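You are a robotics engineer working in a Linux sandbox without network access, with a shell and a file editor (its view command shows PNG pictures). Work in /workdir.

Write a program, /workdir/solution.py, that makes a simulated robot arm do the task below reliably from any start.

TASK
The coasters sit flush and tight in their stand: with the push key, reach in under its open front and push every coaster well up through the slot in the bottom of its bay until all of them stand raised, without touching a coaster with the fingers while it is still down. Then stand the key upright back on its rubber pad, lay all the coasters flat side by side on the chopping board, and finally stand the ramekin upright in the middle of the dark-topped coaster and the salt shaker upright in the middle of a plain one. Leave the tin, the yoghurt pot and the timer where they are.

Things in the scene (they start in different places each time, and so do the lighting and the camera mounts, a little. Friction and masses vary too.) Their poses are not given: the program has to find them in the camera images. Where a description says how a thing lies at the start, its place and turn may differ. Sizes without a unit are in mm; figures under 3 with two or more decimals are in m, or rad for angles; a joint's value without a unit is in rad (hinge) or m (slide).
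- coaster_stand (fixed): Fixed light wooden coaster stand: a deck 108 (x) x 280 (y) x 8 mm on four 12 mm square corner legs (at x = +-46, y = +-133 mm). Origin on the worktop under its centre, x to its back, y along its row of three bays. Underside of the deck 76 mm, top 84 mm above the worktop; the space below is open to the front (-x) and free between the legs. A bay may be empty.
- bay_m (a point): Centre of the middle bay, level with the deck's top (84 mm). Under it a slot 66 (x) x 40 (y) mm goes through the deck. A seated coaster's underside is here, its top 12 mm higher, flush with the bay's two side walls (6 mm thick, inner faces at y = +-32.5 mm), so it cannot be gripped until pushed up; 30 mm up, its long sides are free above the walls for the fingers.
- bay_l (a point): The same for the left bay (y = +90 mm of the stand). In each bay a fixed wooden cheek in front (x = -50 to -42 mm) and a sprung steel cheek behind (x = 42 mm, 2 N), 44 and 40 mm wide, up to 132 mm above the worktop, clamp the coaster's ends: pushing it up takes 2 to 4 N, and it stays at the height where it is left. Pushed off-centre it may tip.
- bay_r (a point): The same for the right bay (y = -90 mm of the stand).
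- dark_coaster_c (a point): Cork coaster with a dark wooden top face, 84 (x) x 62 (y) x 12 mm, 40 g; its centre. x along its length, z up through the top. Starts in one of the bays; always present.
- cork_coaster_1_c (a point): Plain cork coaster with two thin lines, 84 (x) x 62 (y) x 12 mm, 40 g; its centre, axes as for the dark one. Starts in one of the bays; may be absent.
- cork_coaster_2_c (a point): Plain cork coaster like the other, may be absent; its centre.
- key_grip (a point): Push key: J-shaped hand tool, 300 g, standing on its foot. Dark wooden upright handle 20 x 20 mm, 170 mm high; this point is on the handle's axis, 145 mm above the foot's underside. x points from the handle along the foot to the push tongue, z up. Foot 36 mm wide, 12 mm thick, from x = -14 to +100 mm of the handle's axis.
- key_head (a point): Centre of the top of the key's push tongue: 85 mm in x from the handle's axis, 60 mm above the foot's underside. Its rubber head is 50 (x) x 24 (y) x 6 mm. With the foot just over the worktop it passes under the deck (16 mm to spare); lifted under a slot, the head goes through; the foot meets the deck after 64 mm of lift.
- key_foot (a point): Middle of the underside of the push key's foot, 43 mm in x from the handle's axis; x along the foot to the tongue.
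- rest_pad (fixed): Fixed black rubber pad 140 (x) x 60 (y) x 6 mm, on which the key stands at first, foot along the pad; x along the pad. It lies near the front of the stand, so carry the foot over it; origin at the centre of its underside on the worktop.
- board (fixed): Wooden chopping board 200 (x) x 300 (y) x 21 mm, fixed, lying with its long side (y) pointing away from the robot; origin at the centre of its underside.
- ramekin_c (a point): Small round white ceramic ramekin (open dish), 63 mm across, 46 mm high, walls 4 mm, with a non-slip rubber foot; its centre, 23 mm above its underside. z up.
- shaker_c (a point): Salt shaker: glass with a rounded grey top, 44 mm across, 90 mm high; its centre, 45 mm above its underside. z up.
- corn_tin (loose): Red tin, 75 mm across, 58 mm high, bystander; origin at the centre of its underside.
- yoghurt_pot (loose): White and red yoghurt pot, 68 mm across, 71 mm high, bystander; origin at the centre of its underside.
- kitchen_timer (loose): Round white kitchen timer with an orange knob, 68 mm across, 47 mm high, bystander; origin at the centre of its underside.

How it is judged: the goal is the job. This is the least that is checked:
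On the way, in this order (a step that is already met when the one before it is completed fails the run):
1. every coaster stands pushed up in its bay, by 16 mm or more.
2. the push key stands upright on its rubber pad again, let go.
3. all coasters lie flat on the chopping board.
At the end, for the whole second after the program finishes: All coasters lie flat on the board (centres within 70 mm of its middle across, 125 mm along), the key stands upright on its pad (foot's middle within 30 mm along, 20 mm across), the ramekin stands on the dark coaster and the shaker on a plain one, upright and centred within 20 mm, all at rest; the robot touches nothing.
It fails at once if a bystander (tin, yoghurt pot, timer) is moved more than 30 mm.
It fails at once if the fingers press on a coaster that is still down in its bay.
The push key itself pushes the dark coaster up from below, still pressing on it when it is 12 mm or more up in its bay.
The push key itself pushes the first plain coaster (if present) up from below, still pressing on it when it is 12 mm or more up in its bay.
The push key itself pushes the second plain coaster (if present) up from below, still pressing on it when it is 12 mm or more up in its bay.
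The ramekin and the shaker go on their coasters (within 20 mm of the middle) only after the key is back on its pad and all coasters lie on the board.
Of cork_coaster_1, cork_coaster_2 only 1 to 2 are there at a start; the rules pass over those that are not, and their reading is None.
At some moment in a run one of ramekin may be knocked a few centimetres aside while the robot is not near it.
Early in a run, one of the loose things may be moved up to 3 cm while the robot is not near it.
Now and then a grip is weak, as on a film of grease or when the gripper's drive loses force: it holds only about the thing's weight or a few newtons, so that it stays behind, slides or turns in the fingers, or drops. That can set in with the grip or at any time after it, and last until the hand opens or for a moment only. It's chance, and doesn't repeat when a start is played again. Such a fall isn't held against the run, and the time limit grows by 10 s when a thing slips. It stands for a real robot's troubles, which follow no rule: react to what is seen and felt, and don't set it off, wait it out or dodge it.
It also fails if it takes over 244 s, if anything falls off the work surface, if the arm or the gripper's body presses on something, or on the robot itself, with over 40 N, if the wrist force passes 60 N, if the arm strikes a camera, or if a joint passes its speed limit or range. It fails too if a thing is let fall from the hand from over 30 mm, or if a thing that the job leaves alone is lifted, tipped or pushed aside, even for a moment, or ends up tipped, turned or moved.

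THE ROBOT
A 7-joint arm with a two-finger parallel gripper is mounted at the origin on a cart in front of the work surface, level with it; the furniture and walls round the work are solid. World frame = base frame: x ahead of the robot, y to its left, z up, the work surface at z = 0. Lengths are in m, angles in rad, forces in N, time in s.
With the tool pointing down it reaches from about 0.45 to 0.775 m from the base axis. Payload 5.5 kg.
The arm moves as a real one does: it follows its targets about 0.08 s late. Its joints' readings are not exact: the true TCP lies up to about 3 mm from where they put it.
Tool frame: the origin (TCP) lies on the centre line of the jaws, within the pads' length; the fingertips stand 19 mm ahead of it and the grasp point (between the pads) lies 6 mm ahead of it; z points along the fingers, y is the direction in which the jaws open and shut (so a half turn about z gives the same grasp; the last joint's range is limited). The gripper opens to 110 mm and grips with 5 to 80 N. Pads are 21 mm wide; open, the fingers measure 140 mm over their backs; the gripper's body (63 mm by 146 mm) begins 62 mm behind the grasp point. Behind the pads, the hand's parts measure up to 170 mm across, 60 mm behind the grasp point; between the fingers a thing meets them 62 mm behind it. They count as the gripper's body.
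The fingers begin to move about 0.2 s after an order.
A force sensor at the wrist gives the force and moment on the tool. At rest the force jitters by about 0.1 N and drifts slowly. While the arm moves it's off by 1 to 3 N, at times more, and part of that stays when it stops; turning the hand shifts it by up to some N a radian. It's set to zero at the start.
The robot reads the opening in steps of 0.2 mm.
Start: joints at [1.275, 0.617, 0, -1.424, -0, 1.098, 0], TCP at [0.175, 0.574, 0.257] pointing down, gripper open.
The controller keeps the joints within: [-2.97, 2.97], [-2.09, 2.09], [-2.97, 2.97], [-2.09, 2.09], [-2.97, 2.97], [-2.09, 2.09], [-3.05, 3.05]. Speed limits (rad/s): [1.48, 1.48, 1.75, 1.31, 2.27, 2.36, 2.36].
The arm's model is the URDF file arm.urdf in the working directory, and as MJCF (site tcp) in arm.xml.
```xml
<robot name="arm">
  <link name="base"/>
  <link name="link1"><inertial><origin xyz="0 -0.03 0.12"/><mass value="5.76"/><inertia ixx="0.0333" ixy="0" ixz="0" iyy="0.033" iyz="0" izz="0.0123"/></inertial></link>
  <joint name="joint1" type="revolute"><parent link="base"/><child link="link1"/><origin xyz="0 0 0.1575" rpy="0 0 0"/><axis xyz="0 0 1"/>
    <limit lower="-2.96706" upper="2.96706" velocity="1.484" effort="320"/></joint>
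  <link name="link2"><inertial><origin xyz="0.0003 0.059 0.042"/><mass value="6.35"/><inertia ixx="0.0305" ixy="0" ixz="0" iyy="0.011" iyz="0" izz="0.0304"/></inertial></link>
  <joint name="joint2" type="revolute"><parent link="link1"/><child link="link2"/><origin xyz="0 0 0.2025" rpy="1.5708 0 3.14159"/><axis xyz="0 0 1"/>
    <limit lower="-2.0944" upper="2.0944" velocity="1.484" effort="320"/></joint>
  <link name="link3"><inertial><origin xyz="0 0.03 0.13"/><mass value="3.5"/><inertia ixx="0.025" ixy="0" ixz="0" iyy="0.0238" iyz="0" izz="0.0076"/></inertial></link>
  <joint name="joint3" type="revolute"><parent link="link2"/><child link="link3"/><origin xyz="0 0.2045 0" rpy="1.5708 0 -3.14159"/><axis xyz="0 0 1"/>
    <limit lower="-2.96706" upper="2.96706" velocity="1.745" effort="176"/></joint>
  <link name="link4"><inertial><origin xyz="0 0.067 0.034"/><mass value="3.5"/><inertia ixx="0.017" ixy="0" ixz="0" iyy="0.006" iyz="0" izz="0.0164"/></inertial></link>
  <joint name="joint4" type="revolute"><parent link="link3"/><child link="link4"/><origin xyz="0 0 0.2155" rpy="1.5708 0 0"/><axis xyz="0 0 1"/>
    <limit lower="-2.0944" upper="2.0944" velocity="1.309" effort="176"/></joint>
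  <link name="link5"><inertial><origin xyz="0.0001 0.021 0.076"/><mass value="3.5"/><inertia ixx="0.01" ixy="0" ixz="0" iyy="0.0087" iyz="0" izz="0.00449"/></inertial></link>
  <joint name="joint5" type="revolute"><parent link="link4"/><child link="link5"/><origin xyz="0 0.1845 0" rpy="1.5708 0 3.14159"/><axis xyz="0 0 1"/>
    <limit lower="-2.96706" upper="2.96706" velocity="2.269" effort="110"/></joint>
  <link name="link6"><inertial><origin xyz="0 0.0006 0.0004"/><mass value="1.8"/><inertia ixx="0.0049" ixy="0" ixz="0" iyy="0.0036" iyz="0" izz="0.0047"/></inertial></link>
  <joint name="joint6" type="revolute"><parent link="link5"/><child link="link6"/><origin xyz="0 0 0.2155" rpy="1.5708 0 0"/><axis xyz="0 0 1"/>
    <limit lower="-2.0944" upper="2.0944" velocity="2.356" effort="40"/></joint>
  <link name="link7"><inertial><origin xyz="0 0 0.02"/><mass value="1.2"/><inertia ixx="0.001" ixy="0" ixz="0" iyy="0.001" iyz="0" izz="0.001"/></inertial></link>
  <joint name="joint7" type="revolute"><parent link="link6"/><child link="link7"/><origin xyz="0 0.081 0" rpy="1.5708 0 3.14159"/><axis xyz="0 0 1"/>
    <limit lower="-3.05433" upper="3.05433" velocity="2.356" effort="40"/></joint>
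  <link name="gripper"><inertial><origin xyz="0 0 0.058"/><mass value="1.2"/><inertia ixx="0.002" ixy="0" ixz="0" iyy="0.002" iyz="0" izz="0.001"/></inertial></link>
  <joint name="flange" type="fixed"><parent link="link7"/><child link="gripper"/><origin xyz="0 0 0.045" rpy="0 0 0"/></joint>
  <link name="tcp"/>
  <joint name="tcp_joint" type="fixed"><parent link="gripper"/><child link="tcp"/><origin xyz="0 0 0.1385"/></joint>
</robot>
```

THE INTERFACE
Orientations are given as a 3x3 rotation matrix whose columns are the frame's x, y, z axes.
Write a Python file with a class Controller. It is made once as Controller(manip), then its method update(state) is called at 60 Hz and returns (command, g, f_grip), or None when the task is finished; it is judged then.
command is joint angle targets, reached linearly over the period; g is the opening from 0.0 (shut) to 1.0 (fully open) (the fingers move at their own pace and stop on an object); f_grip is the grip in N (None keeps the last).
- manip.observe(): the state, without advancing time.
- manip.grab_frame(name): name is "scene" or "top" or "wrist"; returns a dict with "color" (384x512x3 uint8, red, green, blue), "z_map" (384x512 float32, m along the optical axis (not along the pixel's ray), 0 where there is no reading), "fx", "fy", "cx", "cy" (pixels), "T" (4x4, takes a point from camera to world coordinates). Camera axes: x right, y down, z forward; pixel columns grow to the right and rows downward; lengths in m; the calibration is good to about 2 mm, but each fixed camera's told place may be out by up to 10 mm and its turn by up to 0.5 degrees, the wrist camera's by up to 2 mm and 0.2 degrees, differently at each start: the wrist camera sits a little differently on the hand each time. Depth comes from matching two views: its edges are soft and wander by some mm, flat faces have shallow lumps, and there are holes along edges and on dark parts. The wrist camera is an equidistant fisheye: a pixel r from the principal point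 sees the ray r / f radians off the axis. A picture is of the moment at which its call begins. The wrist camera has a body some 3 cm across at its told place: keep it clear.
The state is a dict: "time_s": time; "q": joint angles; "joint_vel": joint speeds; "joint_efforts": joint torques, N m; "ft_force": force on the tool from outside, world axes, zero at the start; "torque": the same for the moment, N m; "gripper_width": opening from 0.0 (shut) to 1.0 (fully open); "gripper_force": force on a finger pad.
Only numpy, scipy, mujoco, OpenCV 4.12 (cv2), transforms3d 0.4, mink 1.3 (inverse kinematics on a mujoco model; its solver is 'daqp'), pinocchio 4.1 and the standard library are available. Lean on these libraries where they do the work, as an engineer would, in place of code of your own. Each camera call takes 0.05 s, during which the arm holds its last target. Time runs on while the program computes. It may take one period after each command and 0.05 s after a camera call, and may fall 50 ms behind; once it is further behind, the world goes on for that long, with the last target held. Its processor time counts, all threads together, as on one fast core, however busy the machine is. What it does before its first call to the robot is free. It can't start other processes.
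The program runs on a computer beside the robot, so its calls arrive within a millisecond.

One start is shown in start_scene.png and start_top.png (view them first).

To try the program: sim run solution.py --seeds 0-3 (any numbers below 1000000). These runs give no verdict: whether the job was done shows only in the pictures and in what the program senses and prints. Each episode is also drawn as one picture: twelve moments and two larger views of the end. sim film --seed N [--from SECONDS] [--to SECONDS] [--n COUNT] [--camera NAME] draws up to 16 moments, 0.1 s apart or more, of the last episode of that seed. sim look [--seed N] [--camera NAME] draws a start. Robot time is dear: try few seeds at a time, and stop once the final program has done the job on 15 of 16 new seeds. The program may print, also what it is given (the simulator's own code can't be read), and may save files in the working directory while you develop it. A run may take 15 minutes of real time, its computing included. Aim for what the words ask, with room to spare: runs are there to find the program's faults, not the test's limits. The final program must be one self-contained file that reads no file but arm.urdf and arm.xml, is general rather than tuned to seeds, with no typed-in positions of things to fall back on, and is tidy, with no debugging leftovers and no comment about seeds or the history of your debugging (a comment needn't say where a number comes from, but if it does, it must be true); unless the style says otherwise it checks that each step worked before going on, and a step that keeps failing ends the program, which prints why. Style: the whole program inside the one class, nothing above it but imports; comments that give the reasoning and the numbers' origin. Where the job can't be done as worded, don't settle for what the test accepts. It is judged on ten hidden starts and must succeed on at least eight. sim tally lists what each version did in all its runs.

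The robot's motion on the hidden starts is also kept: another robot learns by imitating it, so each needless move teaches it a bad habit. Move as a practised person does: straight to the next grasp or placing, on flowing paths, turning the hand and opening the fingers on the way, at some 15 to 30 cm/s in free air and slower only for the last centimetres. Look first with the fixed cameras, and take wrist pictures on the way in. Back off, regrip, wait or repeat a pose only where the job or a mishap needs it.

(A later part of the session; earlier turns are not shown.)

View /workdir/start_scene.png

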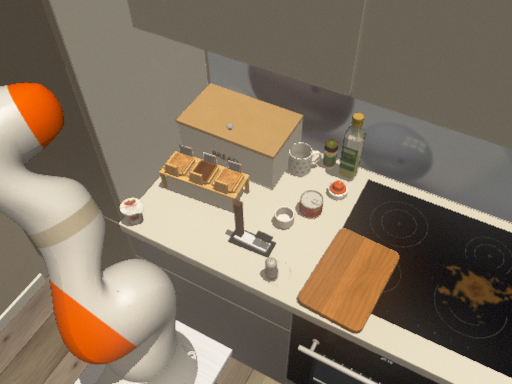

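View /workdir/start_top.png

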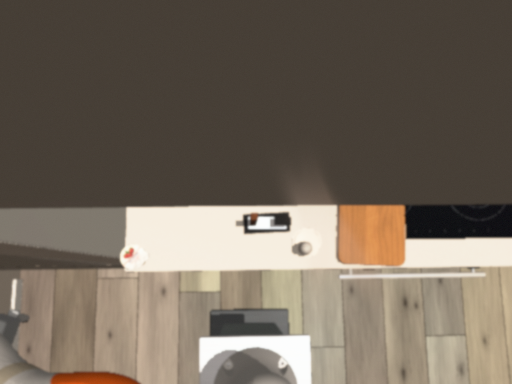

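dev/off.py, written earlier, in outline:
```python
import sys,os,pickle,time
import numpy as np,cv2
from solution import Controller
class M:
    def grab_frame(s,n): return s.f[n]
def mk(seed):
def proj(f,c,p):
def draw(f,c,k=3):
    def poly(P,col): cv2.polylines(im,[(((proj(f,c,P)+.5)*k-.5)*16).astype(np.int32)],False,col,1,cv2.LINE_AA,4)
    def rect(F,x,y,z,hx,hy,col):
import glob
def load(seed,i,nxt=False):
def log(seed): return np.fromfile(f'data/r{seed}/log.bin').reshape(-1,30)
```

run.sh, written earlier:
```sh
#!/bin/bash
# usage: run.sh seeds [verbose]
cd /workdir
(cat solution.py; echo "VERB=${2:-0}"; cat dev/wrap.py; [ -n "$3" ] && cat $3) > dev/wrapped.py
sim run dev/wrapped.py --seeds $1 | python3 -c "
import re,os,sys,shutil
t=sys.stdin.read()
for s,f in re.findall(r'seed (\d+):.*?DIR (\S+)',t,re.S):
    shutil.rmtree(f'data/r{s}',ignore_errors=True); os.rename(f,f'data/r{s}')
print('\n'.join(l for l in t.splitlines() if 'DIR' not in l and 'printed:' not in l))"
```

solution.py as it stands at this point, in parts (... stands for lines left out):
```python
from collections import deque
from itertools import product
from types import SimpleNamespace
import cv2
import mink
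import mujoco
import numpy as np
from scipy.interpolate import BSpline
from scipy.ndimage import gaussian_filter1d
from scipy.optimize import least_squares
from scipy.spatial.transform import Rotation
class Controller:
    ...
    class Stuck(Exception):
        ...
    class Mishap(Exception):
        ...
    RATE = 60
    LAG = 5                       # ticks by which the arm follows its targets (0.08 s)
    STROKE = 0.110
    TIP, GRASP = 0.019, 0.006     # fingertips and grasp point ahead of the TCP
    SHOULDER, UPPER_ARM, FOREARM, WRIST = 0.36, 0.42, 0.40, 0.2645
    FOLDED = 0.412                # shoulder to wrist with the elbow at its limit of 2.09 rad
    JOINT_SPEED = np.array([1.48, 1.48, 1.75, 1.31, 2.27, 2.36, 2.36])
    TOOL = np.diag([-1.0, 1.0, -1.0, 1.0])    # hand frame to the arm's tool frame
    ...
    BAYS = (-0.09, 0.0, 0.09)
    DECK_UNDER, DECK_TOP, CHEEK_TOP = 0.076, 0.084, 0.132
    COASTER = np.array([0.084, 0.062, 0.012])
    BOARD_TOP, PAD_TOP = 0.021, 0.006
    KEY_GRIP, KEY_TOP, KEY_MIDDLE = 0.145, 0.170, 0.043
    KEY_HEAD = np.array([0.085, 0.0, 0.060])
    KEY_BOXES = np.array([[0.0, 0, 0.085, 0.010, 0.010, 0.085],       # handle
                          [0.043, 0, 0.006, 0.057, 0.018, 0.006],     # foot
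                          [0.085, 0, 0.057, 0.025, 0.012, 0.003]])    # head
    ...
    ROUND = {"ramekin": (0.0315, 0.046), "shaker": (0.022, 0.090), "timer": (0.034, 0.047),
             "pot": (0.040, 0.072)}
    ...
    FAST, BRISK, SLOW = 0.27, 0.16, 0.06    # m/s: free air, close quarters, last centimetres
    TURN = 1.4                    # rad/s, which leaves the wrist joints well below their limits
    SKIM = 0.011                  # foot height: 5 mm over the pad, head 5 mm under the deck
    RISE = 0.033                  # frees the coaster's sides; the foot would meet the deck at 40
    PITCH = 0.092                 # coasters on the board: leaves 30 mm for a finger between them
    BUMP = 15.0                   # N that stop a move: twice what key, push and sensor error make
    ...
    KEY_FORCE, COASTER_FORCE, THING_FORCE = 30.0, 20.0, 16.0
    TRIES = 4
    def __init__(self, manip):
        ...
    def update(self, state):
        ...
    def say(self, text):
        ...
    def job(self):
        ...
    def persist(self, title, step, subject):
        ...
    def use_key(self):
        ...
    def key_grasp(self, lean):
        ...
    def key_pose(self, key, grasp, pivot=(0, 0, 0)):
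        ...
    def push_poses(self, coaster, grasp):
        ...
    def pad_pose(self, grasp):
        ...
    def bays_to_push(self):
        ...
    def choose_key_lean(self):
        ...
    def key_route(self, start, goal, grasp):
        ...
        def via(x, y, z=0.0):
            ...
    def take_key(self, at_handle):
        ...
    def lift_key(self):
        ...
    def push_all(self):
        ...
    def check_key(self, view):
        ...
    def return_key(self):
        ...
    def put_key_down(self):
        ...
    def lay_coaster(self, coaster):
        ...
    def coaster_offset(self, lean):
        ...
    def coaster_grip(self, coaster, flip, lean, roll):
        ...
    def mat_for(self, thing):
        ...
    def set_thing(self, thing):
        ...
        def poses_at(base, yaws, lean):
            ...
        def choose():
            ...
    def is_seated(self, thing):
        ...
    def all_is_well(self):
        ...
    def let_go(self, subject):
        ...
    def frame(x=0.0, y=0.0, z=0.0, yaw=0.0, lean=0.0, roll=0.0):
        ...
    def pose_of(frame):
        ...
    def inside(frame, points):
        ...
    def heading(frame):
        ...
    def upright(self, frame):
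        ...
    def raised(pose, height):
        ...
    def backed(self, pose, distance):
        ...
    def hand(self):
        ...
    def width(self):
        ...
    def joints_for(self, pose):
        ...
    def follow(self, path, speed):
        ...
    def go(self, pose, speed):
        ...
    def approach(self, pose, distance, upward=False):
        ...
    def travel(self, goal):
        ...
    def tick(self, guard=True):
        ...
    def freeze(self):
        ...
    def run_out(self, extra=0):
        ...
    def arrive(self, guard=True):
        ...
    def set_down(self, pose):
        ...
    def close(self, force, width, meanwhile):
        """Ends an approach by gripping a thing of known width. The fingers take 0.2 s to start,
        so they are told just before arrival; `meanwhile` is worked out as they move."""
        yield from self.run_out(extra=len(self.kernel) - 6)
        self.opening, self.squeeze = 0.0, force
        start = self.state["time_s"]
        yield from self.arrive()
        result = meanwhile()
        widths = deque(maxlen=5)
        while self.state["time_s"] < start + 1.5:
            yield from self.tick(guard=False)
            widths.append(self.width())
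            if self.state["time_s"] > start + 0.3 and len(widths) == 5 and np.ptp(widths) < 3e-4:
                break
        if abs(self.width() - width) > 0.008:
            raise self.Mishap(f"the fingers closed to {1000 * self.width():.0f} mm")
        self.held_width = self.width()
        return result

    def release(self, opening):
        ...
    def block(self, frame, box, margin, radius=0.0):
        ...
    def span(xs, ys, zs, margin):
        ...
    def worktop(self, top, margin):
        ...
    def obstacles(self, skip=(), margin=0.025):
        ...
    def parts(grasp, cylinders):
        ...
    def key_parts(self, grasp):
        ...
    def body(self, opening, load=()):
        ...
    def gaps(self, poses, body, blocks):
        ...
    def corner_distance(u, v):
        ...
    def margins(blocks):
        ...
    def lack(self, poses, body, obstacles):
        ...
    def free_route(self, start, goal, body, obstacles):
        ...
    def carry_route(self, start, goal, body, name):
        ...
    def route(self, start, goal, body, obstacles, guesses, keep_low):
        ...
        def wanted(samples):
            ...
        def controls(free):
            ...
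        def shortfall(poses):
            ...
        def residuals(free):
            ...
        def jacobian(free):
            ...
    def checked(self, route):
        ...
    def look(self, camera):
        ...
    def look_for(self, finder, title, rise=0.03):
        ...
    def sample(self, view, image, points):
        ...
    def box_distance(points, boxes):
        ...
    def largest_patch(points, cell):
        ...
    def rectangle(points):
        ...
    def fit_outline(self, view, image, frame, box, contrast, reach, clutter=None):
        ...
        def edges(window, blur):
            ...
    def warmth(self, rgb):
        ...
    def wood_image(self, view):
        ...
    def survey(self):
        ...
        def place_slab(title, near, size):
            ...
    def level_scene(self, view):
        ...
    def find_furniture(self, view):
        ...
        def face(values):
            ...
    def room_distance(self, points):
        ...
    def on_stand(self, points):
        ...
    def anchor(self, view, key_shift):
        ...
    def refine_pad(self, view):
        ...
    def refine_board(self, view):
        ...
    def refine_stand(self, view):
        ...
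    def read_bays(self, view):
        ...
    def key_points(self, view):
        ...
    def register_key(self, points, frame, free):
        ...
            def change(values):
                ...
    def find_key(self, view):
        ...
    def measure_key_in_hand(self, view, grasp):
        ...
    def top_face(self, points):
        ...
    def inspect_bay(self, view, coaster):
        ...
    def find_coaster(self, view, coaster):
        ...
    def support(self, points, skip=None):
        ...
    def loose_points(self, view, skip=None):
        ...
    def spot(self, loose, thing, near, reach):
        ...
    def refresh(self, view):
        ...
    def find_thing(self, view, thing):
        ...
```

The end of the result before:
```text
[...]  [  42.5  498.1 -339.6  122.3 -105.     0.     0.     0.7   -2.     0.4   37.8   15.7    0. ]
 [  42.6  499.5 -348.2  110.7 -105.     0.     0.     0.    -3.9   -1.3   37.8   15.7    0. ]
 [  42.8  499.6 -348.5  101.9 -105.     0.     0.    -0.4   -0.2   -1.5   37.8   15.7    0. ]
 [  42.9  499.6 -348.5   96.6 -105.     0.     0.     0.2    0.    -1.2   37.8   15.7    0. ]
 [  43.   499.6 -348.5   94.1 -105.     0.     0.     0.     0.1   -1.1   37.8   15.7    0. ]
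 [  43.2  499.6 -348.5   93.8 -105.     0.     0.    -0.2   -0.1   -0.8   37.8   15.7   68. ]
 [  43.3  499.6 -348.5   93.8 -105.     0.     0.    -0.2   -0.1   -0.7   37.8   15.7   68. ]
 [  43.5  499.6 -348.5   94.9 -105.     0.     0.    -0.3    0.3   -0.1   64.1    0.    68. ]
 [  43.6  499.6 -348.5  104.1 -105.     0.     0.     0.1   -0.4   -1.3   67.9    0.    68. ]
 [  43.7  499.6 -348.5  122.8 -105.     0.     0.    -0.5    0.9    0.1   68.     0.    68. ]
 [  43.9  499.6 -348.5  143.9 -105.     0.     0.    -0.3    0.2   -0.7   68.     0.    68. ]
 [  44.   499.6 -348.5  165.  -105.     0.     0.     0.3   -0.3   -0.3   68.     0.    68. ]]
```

```bash
cd /workdir; sed -i 's/if abs(self.width() - width) > 0.008:/if abs(self.width() - width) > 0.010:/' solution.py; dev/run.sh 0,1,7,8 1
```

```text
seed 0: ran (51.79 s, 1.12 s of it while the program computed)
  peaks (forces smoothed over 0.04 s; joint_speed as a share of its limit): {'wrist_N': 24.78, 'joint_speed': 0.64}
       0.0 s     stand [511.3 199.1   0.   -6.1] False 0 0
       3.8 s     key True [485.1  -5.1   8.  -96.    0.1   0. ] pad [472.1 -49.9   0.  -94.6]
       3.8 s     stand [515.5 204.9   2.   -6.1] True [24. 13.] 0
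       5.3 s     inhand [116.6  -0.  -37.2   0.  -29.9   0. ]
       7.6 s     stand [517.1 204.8   1.2  -6.1] True [26. 11.] 0
       7.6 s     inhand [116.6  -0.  -37.5   0.  -29.8   0. ]
       8.6 s     inhand [116.5  -0.  -37.8   0.  -29.7   0. ]
       8.6 s  plain coaster of the right bay is up by 31 mm
       9.9 s     stand [518.2 204.6   1.5  -6.1] True [27.  0.] 0
       9.9 s     inhand [116.5  -0.  -37.7   0.  -29.7   0. ]
      10.9 s     inhand [116.5  -0.  -37.6   0.  -29.7   0. ]
      10.9 s  dark coaster of the middle bay is up by 32 mm
      12.1 s     stand [519.5 203.5   1.4  -6.1] True [17. 19.] 0
      12.1 s     inhand [116.5  -0.  -37.5   0.  -29.8   0. ]
      13.1 s     inhand [116.5  -0.  -37.8   0.  -29.7   0. ]
      13.1 s  plain coaster of the left bay is up by 31 mm
      16.0 s     inhand [116.6  -0.  -37.3   0.  -29.8   0. ]
      17.2 s     key True [481.6  -3.    7.7 -93.1   0.    0.5] pad [480.1 -46.    2.  -93.5]
      17.2 s  key is back on its pad
      18.7 s     stand [515.5 202.7   1.   -4.9] True [76. 33.] 0
      18.7 s     coaster True [507.8 112.7 123.2  -4.9   0.2  -0. ]
      23.6 s     coaster True [ 414.  -348.8   28.2  -88.4    0.1    0.1]
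      23.6 s  plain coaster of the right bay lies on the board
      25.9 s     stand [516.5 202.4   0.8  -4.8] True [85. 33.] 0
      25.9 s     coaster True [516.4 201.8 123.9  -4.8   0.2  -0. ]
      30.9 s     coaster True [ 506.3 -347.5   28.9  -88.5    0.1    0.1]
      30.9 s  dark coaster of the middle bay lies on the board
      33.5 s     stand [517.7 202.3   0.9  -4.9] True [78. 23.] 0
      33.5 s     coaster True [525.2 290.2 123.3  -4.9   0.    2.9]
      38.8 s     coaster True [ 598.2 -345.    28.7  -88.4    0.     0.2]
      38.8 s  plain coaster of the left bay lies on the board
      39.7 s     ramekin True [ 538.2 -180.     1.4]
      43.5 s     ramekin True [ 505.8 -347.1   34.9]
      43.5 s  ramekin stands on the dark coaster of the middle bay
      44.5 s     shaker True [ 400.1 -162.5    1.2]
      48.8 s     shaker True [ 413.6 -347.2   34.2]
      48.8 s  shaker stands on the plain coaster of the right bay
      49.1 s     ramekin False [ 505.8 -347.1   34.9]
      49.6 s     ramekin False [ 505.8 -347.1   34.9]
      49.9 s     ramekin False [ 505.8 -347.1   34.9]
      50.4 s     ramekin False [ 505.8 -347.1   34.9]
      50.4 s  giving up: cannot find the ramekin
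seed 1: ran (56.26 s, 1.68 s of it while the program computed)
  peaks (forces smoothed over 0.04 s; joint_speed as a share of its limit): {'wrist_N': 19.81, 'joint_speed': 0.74}
       0.0 s     stand [454.5  79.2   0.    3.9] False 0 0
       4.2 s     key True [555.1 150.1   7.8 -84.6   0.2   0.4] pad [542.1 106.8   0.  -81. ]
       4.2 s     stand [466.4  79.5   2.2   5.1] False [52.  0.] 0
       5.7 s     inhand [120.2   0.  -20.2   0.  -37.9   0. ]
       6.5 s  key: it has slipped out of the fingers
       7.4 s     key True [556.  149.3   8.  -85.3   0.1   0.6] pad [559.1 107.3   2.2 -84.6]
       9.3 s     inhand [119.5  -0.  -20.8   0.  -37.9   0. ]
      12.8 s     stand [466.1  76.4   1.9   5.1] True [19. 10.] 0
      12.8 s     inhand [123.6  -0.  -19.7   0.  -39.2   0. ]
      13.8 s     inhand [123.5  -0.  -20.1   0.  -39.    0. ]
      13.8 s  dark coaster of the left bay is up by 30 mm
      15.1 s     stand [465.   76.3   1.9   5.1] True [21.  0.] 0
      15.1 s     inhand [123.5  -0.  -19.6   0.  -39.2   0. ]
      16.1 s     inhand [123.4  -0.  -20.    0.  -39.    0. ]
      16.1 s  plain coaster of the middle bay is up by 30 mm
      17.3 s     stand [463.8  76.2   1.9   5.1] True [12. 21.] 0
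      17.3 s     inhand [123.6  -0.  -19.8   0.  -39.1   0. ]
      18.3 s     inhand [123.5  -0.  -20.1   0.  -38.9   0. ]
      18.3 s  plain coaster of the right bay is up by 30 mm
      22.9 s     inhand [123.5  -0.  -19.7   0.  -39.1   0. ]
      23.9 s     key True [557.3 140.9   7.7 -84.7   0.1   1.1] pad [559.1 107.3   2.2 -84.6]
      23.9 s  key is back on its pad
      25.6 s     stand [461.8  74.    0.5   4.7] True [77. 33.] 0
      25.6 s     coaster True [469.2 -15.4 122.3   4.7  -0.9  -0.1]
      29.9 s     coaster True [ 422.6 -356.    28.   -86.9   -0.2    0.1]
      29.9 s  plain coaster of the right bay lies on the board
      31.7 s     stand [462.4  73.6   0.4   4.8] True [96. 18.] 0
      31.7 s     coaster True [462.4  74.1 122.1   4.8  -1.1  -0.3]
      36.3 s     coaster True [ 514.3 -351.    28.1  -87.1   -0.1    0. ]
      36.3 s  plain coaster of the middle bay lies on the board
      38.5 s     stand [463.5  74.1   0.3   4.7] True [83. 33.] 0
      38.5 s     coaster True [456.1 163.7 122.6   4.7  -1.1  -0.3]
      43.5 s     coaster True [ 606.3 -346.6   28.8  -87.3   -0.2   -0. ]
      43.5 s  dark coaster of the left bay lies on the board
      44.7 s     ramekin True [ 601.8 -122.7    0.9]
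      49.1 s     ramekin True [ 604.2 -345.9   34.8]
      49.1 s  ramekin stands on the dark coaster of the left bay
      50.3 s     shaker True [ 407.  -173.     0.5]
      54.6 s     shaker True [ 514.  -351.3   34.1]
      54.6 s  shaker stands on the plain coaster of the middle bay
      54.9 s     ramekin True [ 603.7 -345.8   34.8]
      54.9 s  done
seed 7: ran (53.18 s, 0.38 s of it while the program computed)
  peaks (forces smoothed over 0.04 s; joint_speed as a share of its limit): {'wrist_N': 22.6, 'joint_speed': 0.67}
       0.0 s     stand [577.3 204.2   0.   -3.6] False 0 0
       2.6 s     key True [441.8 127.4   7.5 -86.8  -0.1   0.1] pad [435.   82.    0.  -88.8]
       2.6 s     stand [593.9 205.2   1.7  -2.4] True [94. 37.] 0
       4.0 s     inhand [ 84.   -0.  -90.9   0.    0.    0. ]
       5.1 s  key: the hand met something (16 N)
       5.2 s     inhand [ 94.4   0.  -96.4   0.    0.3   0. ]
       5.5 s     key True [445.  149.6   8.  -30.2   0.6   0. ] pad [451.9  77.4   1.7 -87.8]
       6.4 s     inhand [ 85.   -0.  -91.4   0.   -0.    0. ]
       7.1 s     stand [592.9 204.1   1.8  -2.4] True [35. 25.] 0
       7.1 s     inhand [ 84.7   0.  -91.8   0.    0.2   0. ]
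       8.1 s     inhand [ 84.6   0.  -92.    0.    0.3   0. ]
       8.1 s  plain coaster of the right bay is up by 31 mm
       9.4 s     stand [594.  202.7   2.   -2.4] True [30. 33.] 0
       9.4 s     inhand [ 84.9   0.  -91.8   0.    0.1   0. ]
      10.4 s     inhand [ 84.6  -0.  -91.9   0.    0.3   0. ]
      10.4 s  plain coaster of the middle bay is up by 31 mm
      11.6 s     stand [595.1 202.9   2.1  -2.4] True [29. 32.] 0
      11.6 s     inhand [ 84.7   0.  -91.9   0.    0.2   0. ]
      12.6 s     inhand [ 84.4  -0.  -92.    0.    0.4   0. ]
      12.6 s  dark coaster of the left bay is up by 32 mm
      14.3 s     inhand [ 84.7   0.  -91.8   0.    0.2   0. ]
      15.5 s     key True [450.7 120.7   7.6 -87.6   0.   -0.4] pad [451.9  77.4   1.7 -87.8]
      15.5 s  key is back on its pad
      16.7 s     stand [592.4 202.8   2.1  -2.4] True [99. 33.] 0
      16.7 s     coaster True [588.6 112.8 124.2  -2.4   0.4  -0.2]
      21.6 s     coaster True [ 415.1 -362.    28.7   89.9   -0.2   -0.1]
      21.6 s  plain coaster of the right bay lies on the board
      24.0 s     stand [593.1 202.7   2.1  -2.4] True [92. 33.] 0
      24.0 s     coaster True [593.1 202.  124.4  -2.4   0.4  -0.1]
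      29.1 s     coaster True [ 507.3 -362.5   28.9   89.8   -0.2   -0. ]
      29.1 s  plain coaster of the middle bay lies on the board
      31.8 s     stand [594.5 201.5   2.2  -2.3] True [85. 25.] 0
      31.8 s     coaster True [598.1 290.9 124.8  -2.3   0.4   2.8]
      37.1 s     coaster True [ 598.9 -363.8   29.7   89.7   -0.2    0.1]
      37.1 s  dark coaster of the left bay lies on the board
      38.0 s     ramekin True [ 534.  -147.2    2.1]
      42.4 s     ramekin True [ 599.6 -362.3   35.7]
      42.4 s  ramekin stands on the dark coaster of the left bay
      43.7 s     shaker True [ 495.5 -101.3    1.9]
      45.5 s  set the shaker: the fingers closed to 0 mm
      46.3 s     shaker True [508.4 -75.4   1.7]
      51.0 s     shaker True [ 507.3 -361.4   34.9]
      51.0 s  shaker stands on the plain coaster of the middle bay
      51.3 s     ramekin False [ 599.6 -362.3   35.7]
      51.8 s     ramekin True [ 598.1 -361.6   35.7]
      51.8 s  done
seed 8: ran (50.47 s, 0.75 s of it while the program computed)
  peaks (forces smoothed over 0.04 s; joint_speed as a share of its limit): {'wrist_N': 18.06, 'joint_speed': 0.82}
       0.0 s     stand [439.1 134.2   0.    5.4] False 0 0
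       3.7 s     key True [424.7 -87.7   8.3 -90.4   0.   -0.1] pad [ 429.1 -125.7    0.   -94. ]
       3.7 s     stand [437.9 125.6   2.6   6.2] True [75. 17.] 0
       5.2 s     inhand [119.5   0.  -20.9   0.  -37.9   0. ]
       7.3 s     stand [439.6 125.8   1.5   6.2] True [22. 11.] 0
       7.3 s     inhand [120.1   0.  -21.9   0.  -37.7   0. ]
       8.3 s     inhand [119.9   0.  -22.2   0.  -37.6   0. ]
       8.3 s  dark coaster of the right bay is up by 32 mm
       9.6 s     stand [440.8 126.    1.9   6.2] True [27.  0.] 0
       9.6 s     inhand [120.    0.  -21.7   0.  -37.8   0. ]
      10.6 s     inhand [119.9   0.  -22.1   0.  -37.6   0. ]
      10.6 s  plain coaster of the middle bay is up by 31 mm
      11.8 s     stand [441.8 129.4   1.9   6.2] True [18. 18.] 0
      11.8 s     inhand [119.9   0.  -21.6   0.  -37.8   0. ]
      12.9 s     inhand [119.8   0.  -22.    0.  -37.6   0. ]
      12.9 s  plain coaster of the left bay is up by 31 mm
      15.7 s     inhand [119.5   0.  -21.1   0.  -37.7   0. ]
      16.8 s     key True [426.6 -87.6   8.1 -90.6   0.    0.1] pad [ 424.4 -130.7    2.6  -90.4]
      16.8 s  key is back on its pad
      18.5 s     stand [437.8 127.8   1.7   6.4] True [73. 33.] 0
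      18.5 s     coaster True [447.9  37.6 123.9   6.4   0.3  -0.3]
      23.1 s     coaster True [ 418.  -359.6   29.2  -87.6   -0.2    0.2]
      23.1 s  dark coaster of the right bay lies on the board
      25.2 s     stand [439.2 127.4   1.7   5.9] True [95. 16.] 0
      25.2 s     coaster True [439.2 127.3 123.6   5.9   0.2  -0.3]
      30.1 s     coaster True [ 510.1 -354.6   28.9  -87.2   -0.1    0.1]
      30.1 s  plain coaster of the middle bay lies on the board
      32.5 s     stand [439.5 127.8   1.8   6. ] True [80. 32.] 0
      32.5 s     coaster True [430.2 216.7 123.7   6.    0.2  -0.4]
      37.6 s     coaster True [ 602.6 -349.2   29.1  -87.    -0.1    0.2]
      37.6 s  plain coaster of the left bay lies on the board
      38.8 s     ramekin True [597.2 -45.4   1.8]
      43.6 s     ramekin True [ 416.6 -357.    35.2]
      43.6 s  ramekin stands on the dark coaster of the right bay
      44.6 s     shaker True [ 527.8 -179.1    1.9]
      48.8 s     shaker True [ 507.8 -353.1   34.9]
      48.8 s  shaker stands on the plain coaster of the middle bay
      49.1 s     ramekin True [ 419.1 -359.1   35.2]
      49.1 s  done
seed 0 drawn, picture: /workdir/pics/film_34_0.png
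seed 1 drawn, picture: /workdir/pics/film_34_1.png
seed 7 drawn, picture: /workdir/pics/film_34_7.png
seed 8 drawn, picture: /workdir/pics/film_34_8.png
4 run
```

```bash
cd /workdir/dev; python3 -c "
from off import *
np.set_printoptions(precision=1)
for s,a,b in ((1,5.3,7),(7,3.8,5.4),(7,44.3,45.8)):
  L=log(s);k=(L[:,0]>a)&(L[:,0]<b);print(s)
  print(np.c_[L[k,0],L[k,1:4]*1000,L[k,4]*57.3,L[k,21:24],L[k,24:27]*100,L[k,27:]][::3])
n=len(glob.glob('data/r0/f*'))
sheet(0,range(n-6,n),1,3)
"; sim film --seed 7 --from 44 --to 46.5 --n 12 --camera wrist
```

View /workdir/pics/a.png

```text
1
[[   5.3  555.4  146.4  157.6  -84.6   -0.7    0.6    0.1  -89.8   -8.9    2.    54.9    0.     0. ]
 [   5.4  555.4  146.4  157.5  -84.6   -0.5    0.4    0.2  -91.1   -8.7    1.    54.9    0.     0. ]
 [   5.4  555.4  146.4  157.5  -84.6   -0.6    0.2    0.1  -90.    -8.3    1.1   54.9    0.     0. ]
 [   5.5  555.4  146.4  157.5  -84.6   -0.5    0.4    0.2  -91.7   -8.4    0.6   54.9    0.     0. ]
 [   5.5  555.4  146.4  157.5  -84.6   -0.4    0.3    0.2  -90.7   -9.6    1.    50.2    0.     0. ]
 [   5.6  555.4  146.4  157.5  -84.6   -0.4    0.3    0.3  -90.9   -8.9    1.1   35.1    0.     0. ]
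 [   5.6  555.4  146.4  157.5  -84.6   -0.4   -0.     1.3  -87.8  -11.1    6.6   19.8   30.     0. ]
 [   5.7  555.4  146.4  157.5  -84.6   -0.8    0.3    0.7  -87.3  -13.4    6.4   19.8   30.     0. ]
 [   5.9  555.4  146.4  157.6  -84.6   -0.3    0.3    0.3  -86.8  -18.3   -5.4   19.8   10.9    0. ]
 [   6.   555.4  146.4  157.9  -84.6   -0.4    0.3   -0.4  -97.3  -22.2   -5.6   19.8   10.9    0. ]
 [   6.   555.4  146.3  158.5  -84.6   -0.4    0.1   -0.8 -102.3  -21.1   -2.4   19.8   10.9    0. ]
 [   6.1  555.6  145.4  159.5  -84.6    0.     0.4   -0.9  -98.1  -20.8   -3.6   19.8   10.9    0. ]
 [   6.1  555.9  143.3  160.5  -84.7   -0.2    1.8   -1.1  -92.3  -18.4   -1.1   19.8   10.9    0. ]
 [   6.2  556.4  139.7  161.5  -84.8   -0.7    2.5   -0.4  -80.   -12.3    2.9   19.8   10.9    0. ]
 [   6.2  557.2  134.5  162.3  -85.    -1.2    3.6   -0.2  -73.9  -10.3    2.4   19.8   10.9    0. ]
 [   6.3  558.3  127.9  162.7  -85.2   -0.9    2.9   -0.1  -72.7   -3.1    3.1   19.8   10.9    0. ]
 [   6.3  559.4  120.3  162.8  -85.4   -1.6    2.8   -0.7  -72.3    1.1    6.3   19.8   10.9    0. ]
 [   6.4  560.5  112.5  162.8  -85.6   -1.7    2.6   -0.3  -74.    -0.4    6.8   19.8   10.9    0. ]
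 [   6.4  561.7  104.5  162.8  -85.7   -0.3    2.5    0.7  -77.8   -1.3    5.3   18.4   10.6    0. ]
 [   6.5  562.8   96.7  162.8  -85.9   -0.6    0.2   -0.7  -91.4   -5.9    0.9    6.9    0.     0. ]
 [   6.5  563.8   89.4  162.8  -86.    -0.5    0.6    0.   -92.2   -6.5    2.3    2.4    0.     0. ]
 [   6.6  564.6   83.1  162.8  -86.1   -1.1   -0.     0.7  -92.3   -6.8    0.9    0.8    0.     0. ]
 [   6.6  565.3   78.4  162.8  -86.1   -0.2   -1.     0.3  -96.6   -7.5    0.4    0.4    0.     0. ]
 [   6.7  565.7   75.2  162.8  -86.1   -1.4   -1.9   -0.   -99.    -7.5    1.6    0.4    0.     0. ]
 [   6.7  565.9   73.5  162.8  -86.2   -0.7   -2.1    0.8  -99.5   -6.9    2.1    0.4    0.     0. ]
 [   6.8  566.    72.9  162.8  -86.2   -1.    -0.6   -0.2  -97.6   -7.9    1.6    0.4    0.    55. ]
 [   6.8  566.    72.9  162.8  -86.2   -0.5   -0.3   -0.6  -95.5   -6.6    2.1    0.4    0.    55. ]
 [   6.9  566.    72.9  162.8  -86.2   -0.4    0.4    0.   -94.3   -6.4    1.5    0.4    0.    55. ]
 [   6.9  566.    72.9  162.8  -86.2   -0.7    0.7   -0.1  -92.    -5.7    0.4    0.4    0.    55. ]
 [   7.   566.    72.9  162.8  -86.2   -0.5    0.6   -0.1  -90.8   -7.4    0.9    0.4    0.    55. ]]
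7
[[   3.8  441.8  127.4  158.5  -86.8   -0.4   -0.3   -0.    -0.5    1.4    1.    54.9    0.     0. ]
 [   3.9  441.8  127.4  158.5  -86.8   -0.5   -0.2    0.    -0.2    0.7    0.7   45.9    0.     0. ]
 [   3.9  441.8  127.4  158.5  -86.8   -0.6   -0.6    0.1   -1.     1.3    1.4   29.2    0.     0. ]
 [   4.   441.8  127.4  158.5  -86.8   -1.2    0.6    0.5    1.3   36.   -10.1   19.8   30.     0. ]
 [   4.   441.8  127.4  158.5  -86.8   -1.4    0.3    0.7   -0.4   33.8  -10.5   19.8   30.     0. ]
 [   4.2  441.8  127.4  158.7  -86.8   -0.3   -0.3   -0.3    0.8   -4.1    3.9   19.8   10.     0. ]
 [   4.2  441.8  127.4  159.1  -86.7   -0.5   -0.5   -1.1   -2.     0.4    5.    19.8    7.9    0. ]
 [   4.3  441.6  127.7  159.9  -86.4   -0.2   -0.5   -1.2   -1.5   -1.3    3.4   19.8    7.7    0. ]
 [   4.3  441.3  128.3  160.8  -85.6   -0.4   -0.6   -0.9   -5.4   -1.4   -3.9   19.8    7.7    0. ]
 [   4.4  440.7  129.6  161.8  -84.     0.1   -1.1   -0.7  -10.4    5.4   -4.5   19.8    7.7    0. ]
 [   4.4  439.8  131.4  162.7  -81.6    0.6   -2.    -0.3  -13.7    3.8   -4.9   19.8    7.7    0. ]
 [   4.5  438.7  133.8  163.2  -78.4    0.5   -1.3   -1.   -15.7   -5.6   -3.4   19.8    7.7    0. ]
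 [   4.5  437.4  136.6  163.5  -74.7   -0.8   -1.2   -0.2  -14.9   -8.4   -2.9   19.8    7.7    0. ]
 [   4.6  436.1  139.5  163.5  -70.8   -0.    -0.6    0.6  -14.4   -8.6   -3.1   19.8    7.7    0. ]
 [   4.6  434.8  142.4  163.5  -66.8   -1.2   -1.    -0.2  -13.1   -6.9   -2.5   19.8    7.6    0. ]
 [   4.7  433.7  145.1  163.5  -62.8    0.1   -2.9   -0.5  -49.8  -23.1    0.5   19.8   30.     0. ]
 [   4.7  432.7  147.8  163.5  -58.8    0.8   -1.9   -0.9  -21.7  -13.5    1.6   19.8   30.     0. ]
 [   4.8  431.9  150.3  163.5  -54.8   -0.3    0.1   -1.8  -11.1   -4.2   -0.3   19.8   30.     0. ]
 [   4.8  431.4  152.6  163.5  -50.8   -1.6   -0.7   -1.5  -16.8    7.3   -2.1   19.8   30.     0. ]
 [   4.9  431.3  154.5  163.5  -46.8   -1.6   -1.4   -2.   -18.8   10.8   -3.3   19.8   30.     0. ]
 [   4.9  431.8  156.1  163.6  -42.8   -1.3   -1.6   -0.9  -19.3   13.    -2.1   19.8   30.     0. ]
 [   5.   432.9  157.1  163.6  -38.8   -0.5   -0.5   -0.2  -22.3   19.    -1.9   19.8   30.     0. ]
 [   5.   435.   157.4  163.6  -34.8   -1.4   -0.4   -0.   -29.    28.1   -4.7   19.8   30.     0. ]
 [   5.1  438.2  156.8  163.6  -30.8   -2.6    0.1    1.6  -44.    49.8   -7.3   19.8   30.     0. ]
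 [   5.1  442.5  155.3  163.6  -27.    -5.1   -1.2    7.3  -83.8  121.1  -17.6   19.8   30.1    0. ]
 [   5.2  439.5  156.4  163.6  -29.5   -8.1   -2.5   23.  -109.9  220.1  -27.5   19.8   30.5   55. ]
 [   5.3  439.5  156.4  163.6  -29.5   -7.3   -3.1   14.5 -110.5  174.8  -19.2   19.8   30.3   55. ]
 [   5.3  439.5  156.4  163.6  -29.5   -6.9   -2.8   12.7 -109.2  156.8  -16.9   19.8   30.2   55. ]
 [   5.4  439.5  156.4  163.6  -29.5   -6.3   -3.1   12.6 -110.4  153.4  -15.6   19.8   30.2   55. ]]
7
[[  44.3  495.5 -101.3   98.9 -120.    -1.1   -1.1    0.2   -3.5    1.7    0.8   68.     0.    68. ]
 [  44.4  495.5 -101.3   93.1 -120.    -1.5   -0.4    1.    -2.2    2.7    0.9   68.     0.    68. ]
 [  44.4  495.5 -101.3   87.5 -120.    -0.4   -0.5    0.8    0.3    0.7    1.2   68.     0.    68. ]
 [  44.5  495.5 -101.3   82.2 -120.    -0.7   -0.7    0.8    0.2    2.3    0.7   68.     0.    68. ]
 [  44.5  495.5 -101.3   77.4 -120.    -0.8   -0.2    0.9   -1.6    0.8    0.4   68.     0.    68. ]
 [  44.6  495.5 -101.3   73.3 -120.     0.1   -0.3   -0.7    0.     0.4   -0.4   68.     0.    68. ]
 [  44.6  495.5 -101.3   69.8 -120.    -0.1    0.3    0.    -0.8    1.2   -0.6   68.     0.    68. ]
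 [  44.7  495.5 -101.3   67.  -120.    -0.6   -0.7   -0.6   -0.3    1.9   -0.5   68.     0.    68. ]
 [  44.7  495.5 -101.3   64.9 -120.    -0.4   -0.7   -1.2   -1.5    0.6    0.6   68.     0.    68. ]
 [  44.8  495.5 -101.3   63.4 -120.    -0.4   -0.4   -0.7   -1.2    0.4   -0.1   68.     0.    68. ]
 [  44.8  495.5 -101.3   62.5 -120.    -0.3    0.1   -0.4   -0.3    0.5    0.3   68.     0.    68. ]
 [  44.9  495.5 -101.3   62.  -120.    -0.5    0.1   -0.2   -0.8   -0.    -0.    68.     0.     0. ]
 [  44.9  495.5 -101.3   61.9 -120.    -0.5    0.1   -0.5    0.4    0.5    1.3   68.     0.     0. ]
 [  45.   495.5 -101.3   61.9 -120.    -0.5   -0.2   -0.4    0.4    0.8   -0.    68.     0.     0. ]
 [  45.   495.5 -101.3   61.9 -120.    -0.4   -0.3   -0.2   -0.1    0.9    1.3   68.     0.     0. ]
 [  45.1  495.5 -101.3   61.9 -120.    -0.6   -0.3    0.1   -0.5    1.5    1.    68.     0.     0. ]
 [  45.1  495.5 -101.3   61.9 -120.    -0.4   -0.4    0.2    0.2    1.    -0.1   58.8    0.     0. ]
 [  45.2  495.5 -101.3   61.9 -120.    -0.5   -0.4    0.    -0.9    1.9    0.4   42.2    0.     0. ]
 [  45.2  495.5 -101.3   61.9 -120.    -0.1   -0.5   -0.1   -1.2   -0.3    0.6   22.7    0.     0. ]
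 [  45.3  495.5 -101.3   61.9 -120.    -0.8   -0.5    0.2   -1.9    7.5    1.6    8.     0.1    0. ]
 [  45.3  495.5 -101.3   61.9 -120.    -0.7   -0.3    0.2   -3.9    3.1    1.4    2.7    0.2    0. ]
 [  45.4  495.5 -101.3   61.9 -120.    -0.5   -0.5    0.3   -5.5    2.4    0.     1.     0.2    0. ]
 [  45.4  495.5 -101.3   61.9 -120.    -0.7   -0.5    0.1   -6.6    3.2   -0.1    0.4    0.1    0. ]
 [  45.5  495.5 -101.3   61.9 -120.    -0.6   -0.5    0.4   -4.5    2.9    0.4    0.4    0.1   14.4]
 [  45.5  495.5 -101.3   61.9 -120.    -0.7   -0.3    0.1   -5.7    3.2    0.9    0.4    0.1   14.4]
 [  45.6  495.5 -101.3   61.9 -120.    -0.4   -0.7    0.2   -6.4    2.7    0.7    0.4    0.1   14.4]
 [  45.6  495.5 -101.3   61.9 -120.    -0.5   -0.4    0.2   -4.6    4.2    1.1    0.4    0.1   14.4]
 [  45.7  495.5 -101.3   61.9 -120.    -0.7   -0.5    0.3   -5.6    2.7    1.1    0.4    0.1   14.4]
 [  45.7  495.5 -101.3   61.9 -120.    -0.4   -0.6    0.2   -1.1    0.2    1.6    7.8    0.    68. ]]
picture: /workdir/dev/pics/part_0_7.png
```

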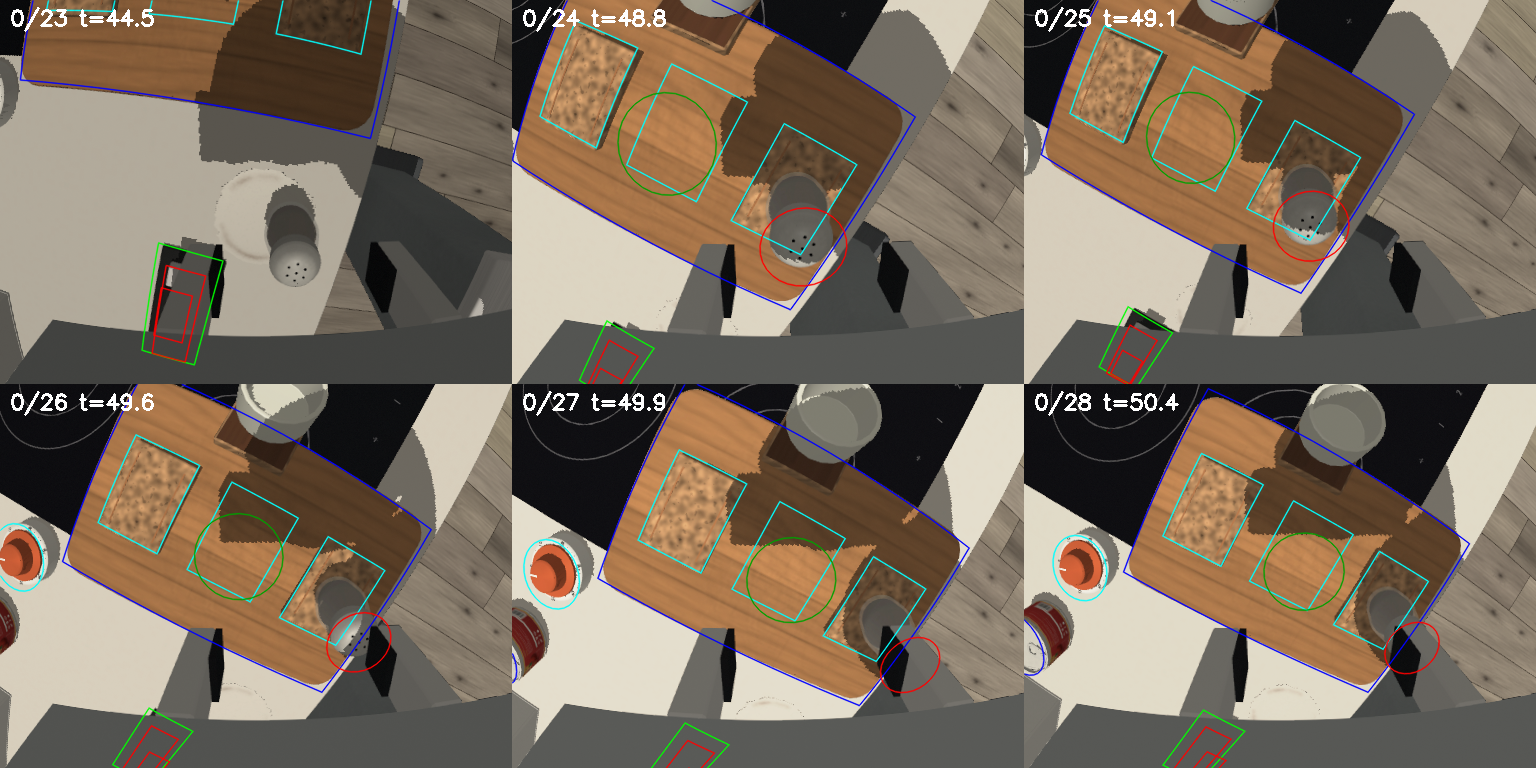

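```bash
cd /workdir/dev; rm -rf pics; python3 - <<'E'
from off import *
n=len(glob.glob('data/r7/f*'))
for i in range(n):
    c,f=load(7,i)
    if 43<f['st']['time_s']<47: print(i,f['st']['time_s'],c.things['shaker'].at);k=i
sheet(7,[k-1,k],1.5,2,nxt=False)
im=np.full((600,1536,3),255,np.uint8)
for j,(name,seeds) in enumerate((('shaker',(0,1,2,8)),('ramekin',(0,1,2,8)))):
  for s,col in zip(seeds,((255,0,0),(0,0,255),(0,160,0),(0,0,0))):
    for i in range(len(glob.glob(f'data/r{s}/f*'))):
        c,f=load(s,i)
        if f['name']!='wrist' or not c.anchored and i<15: continue
        t=c.things[name]
        if t.placed or np.linalg.norm(c.end[:2]-t.at[:2])>.04 or f['st']['gripper_width']<.6: continue
        c.neutral=.03;v=c.look('wrist')
        if not c.find_thing(v,t): continue
        p=v.points-t.at;r=np.hypot(p[:,0],p[:,1]);m=r<.045
        for a,z in zip(r[m],p[m,2]): cv2.circle(im,(int(50+j*700+a*6000),int(580-z*6000)),1,col,-1)
  for z in range(0,100,10): cv2.line(im,(j*700+50,580-z*6),(j*700+350,580-z*6),(200,200,200))
  for r in range(0,50,10): cv2.line(im,(j*700+50+r*6,0),(j*700+50+r*6,600),(200,200,200))
cv2.imwrite('pics/a.png',np.vstack([cv2.imread('pics/a.png'),im]))
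E
```

View /workdir/pics/a.png

```text
27 43.6583 [ 0.5148 -0.0827  0.    ]
28 46.3 [ 0.4955 -0.1013  0.0019]
```

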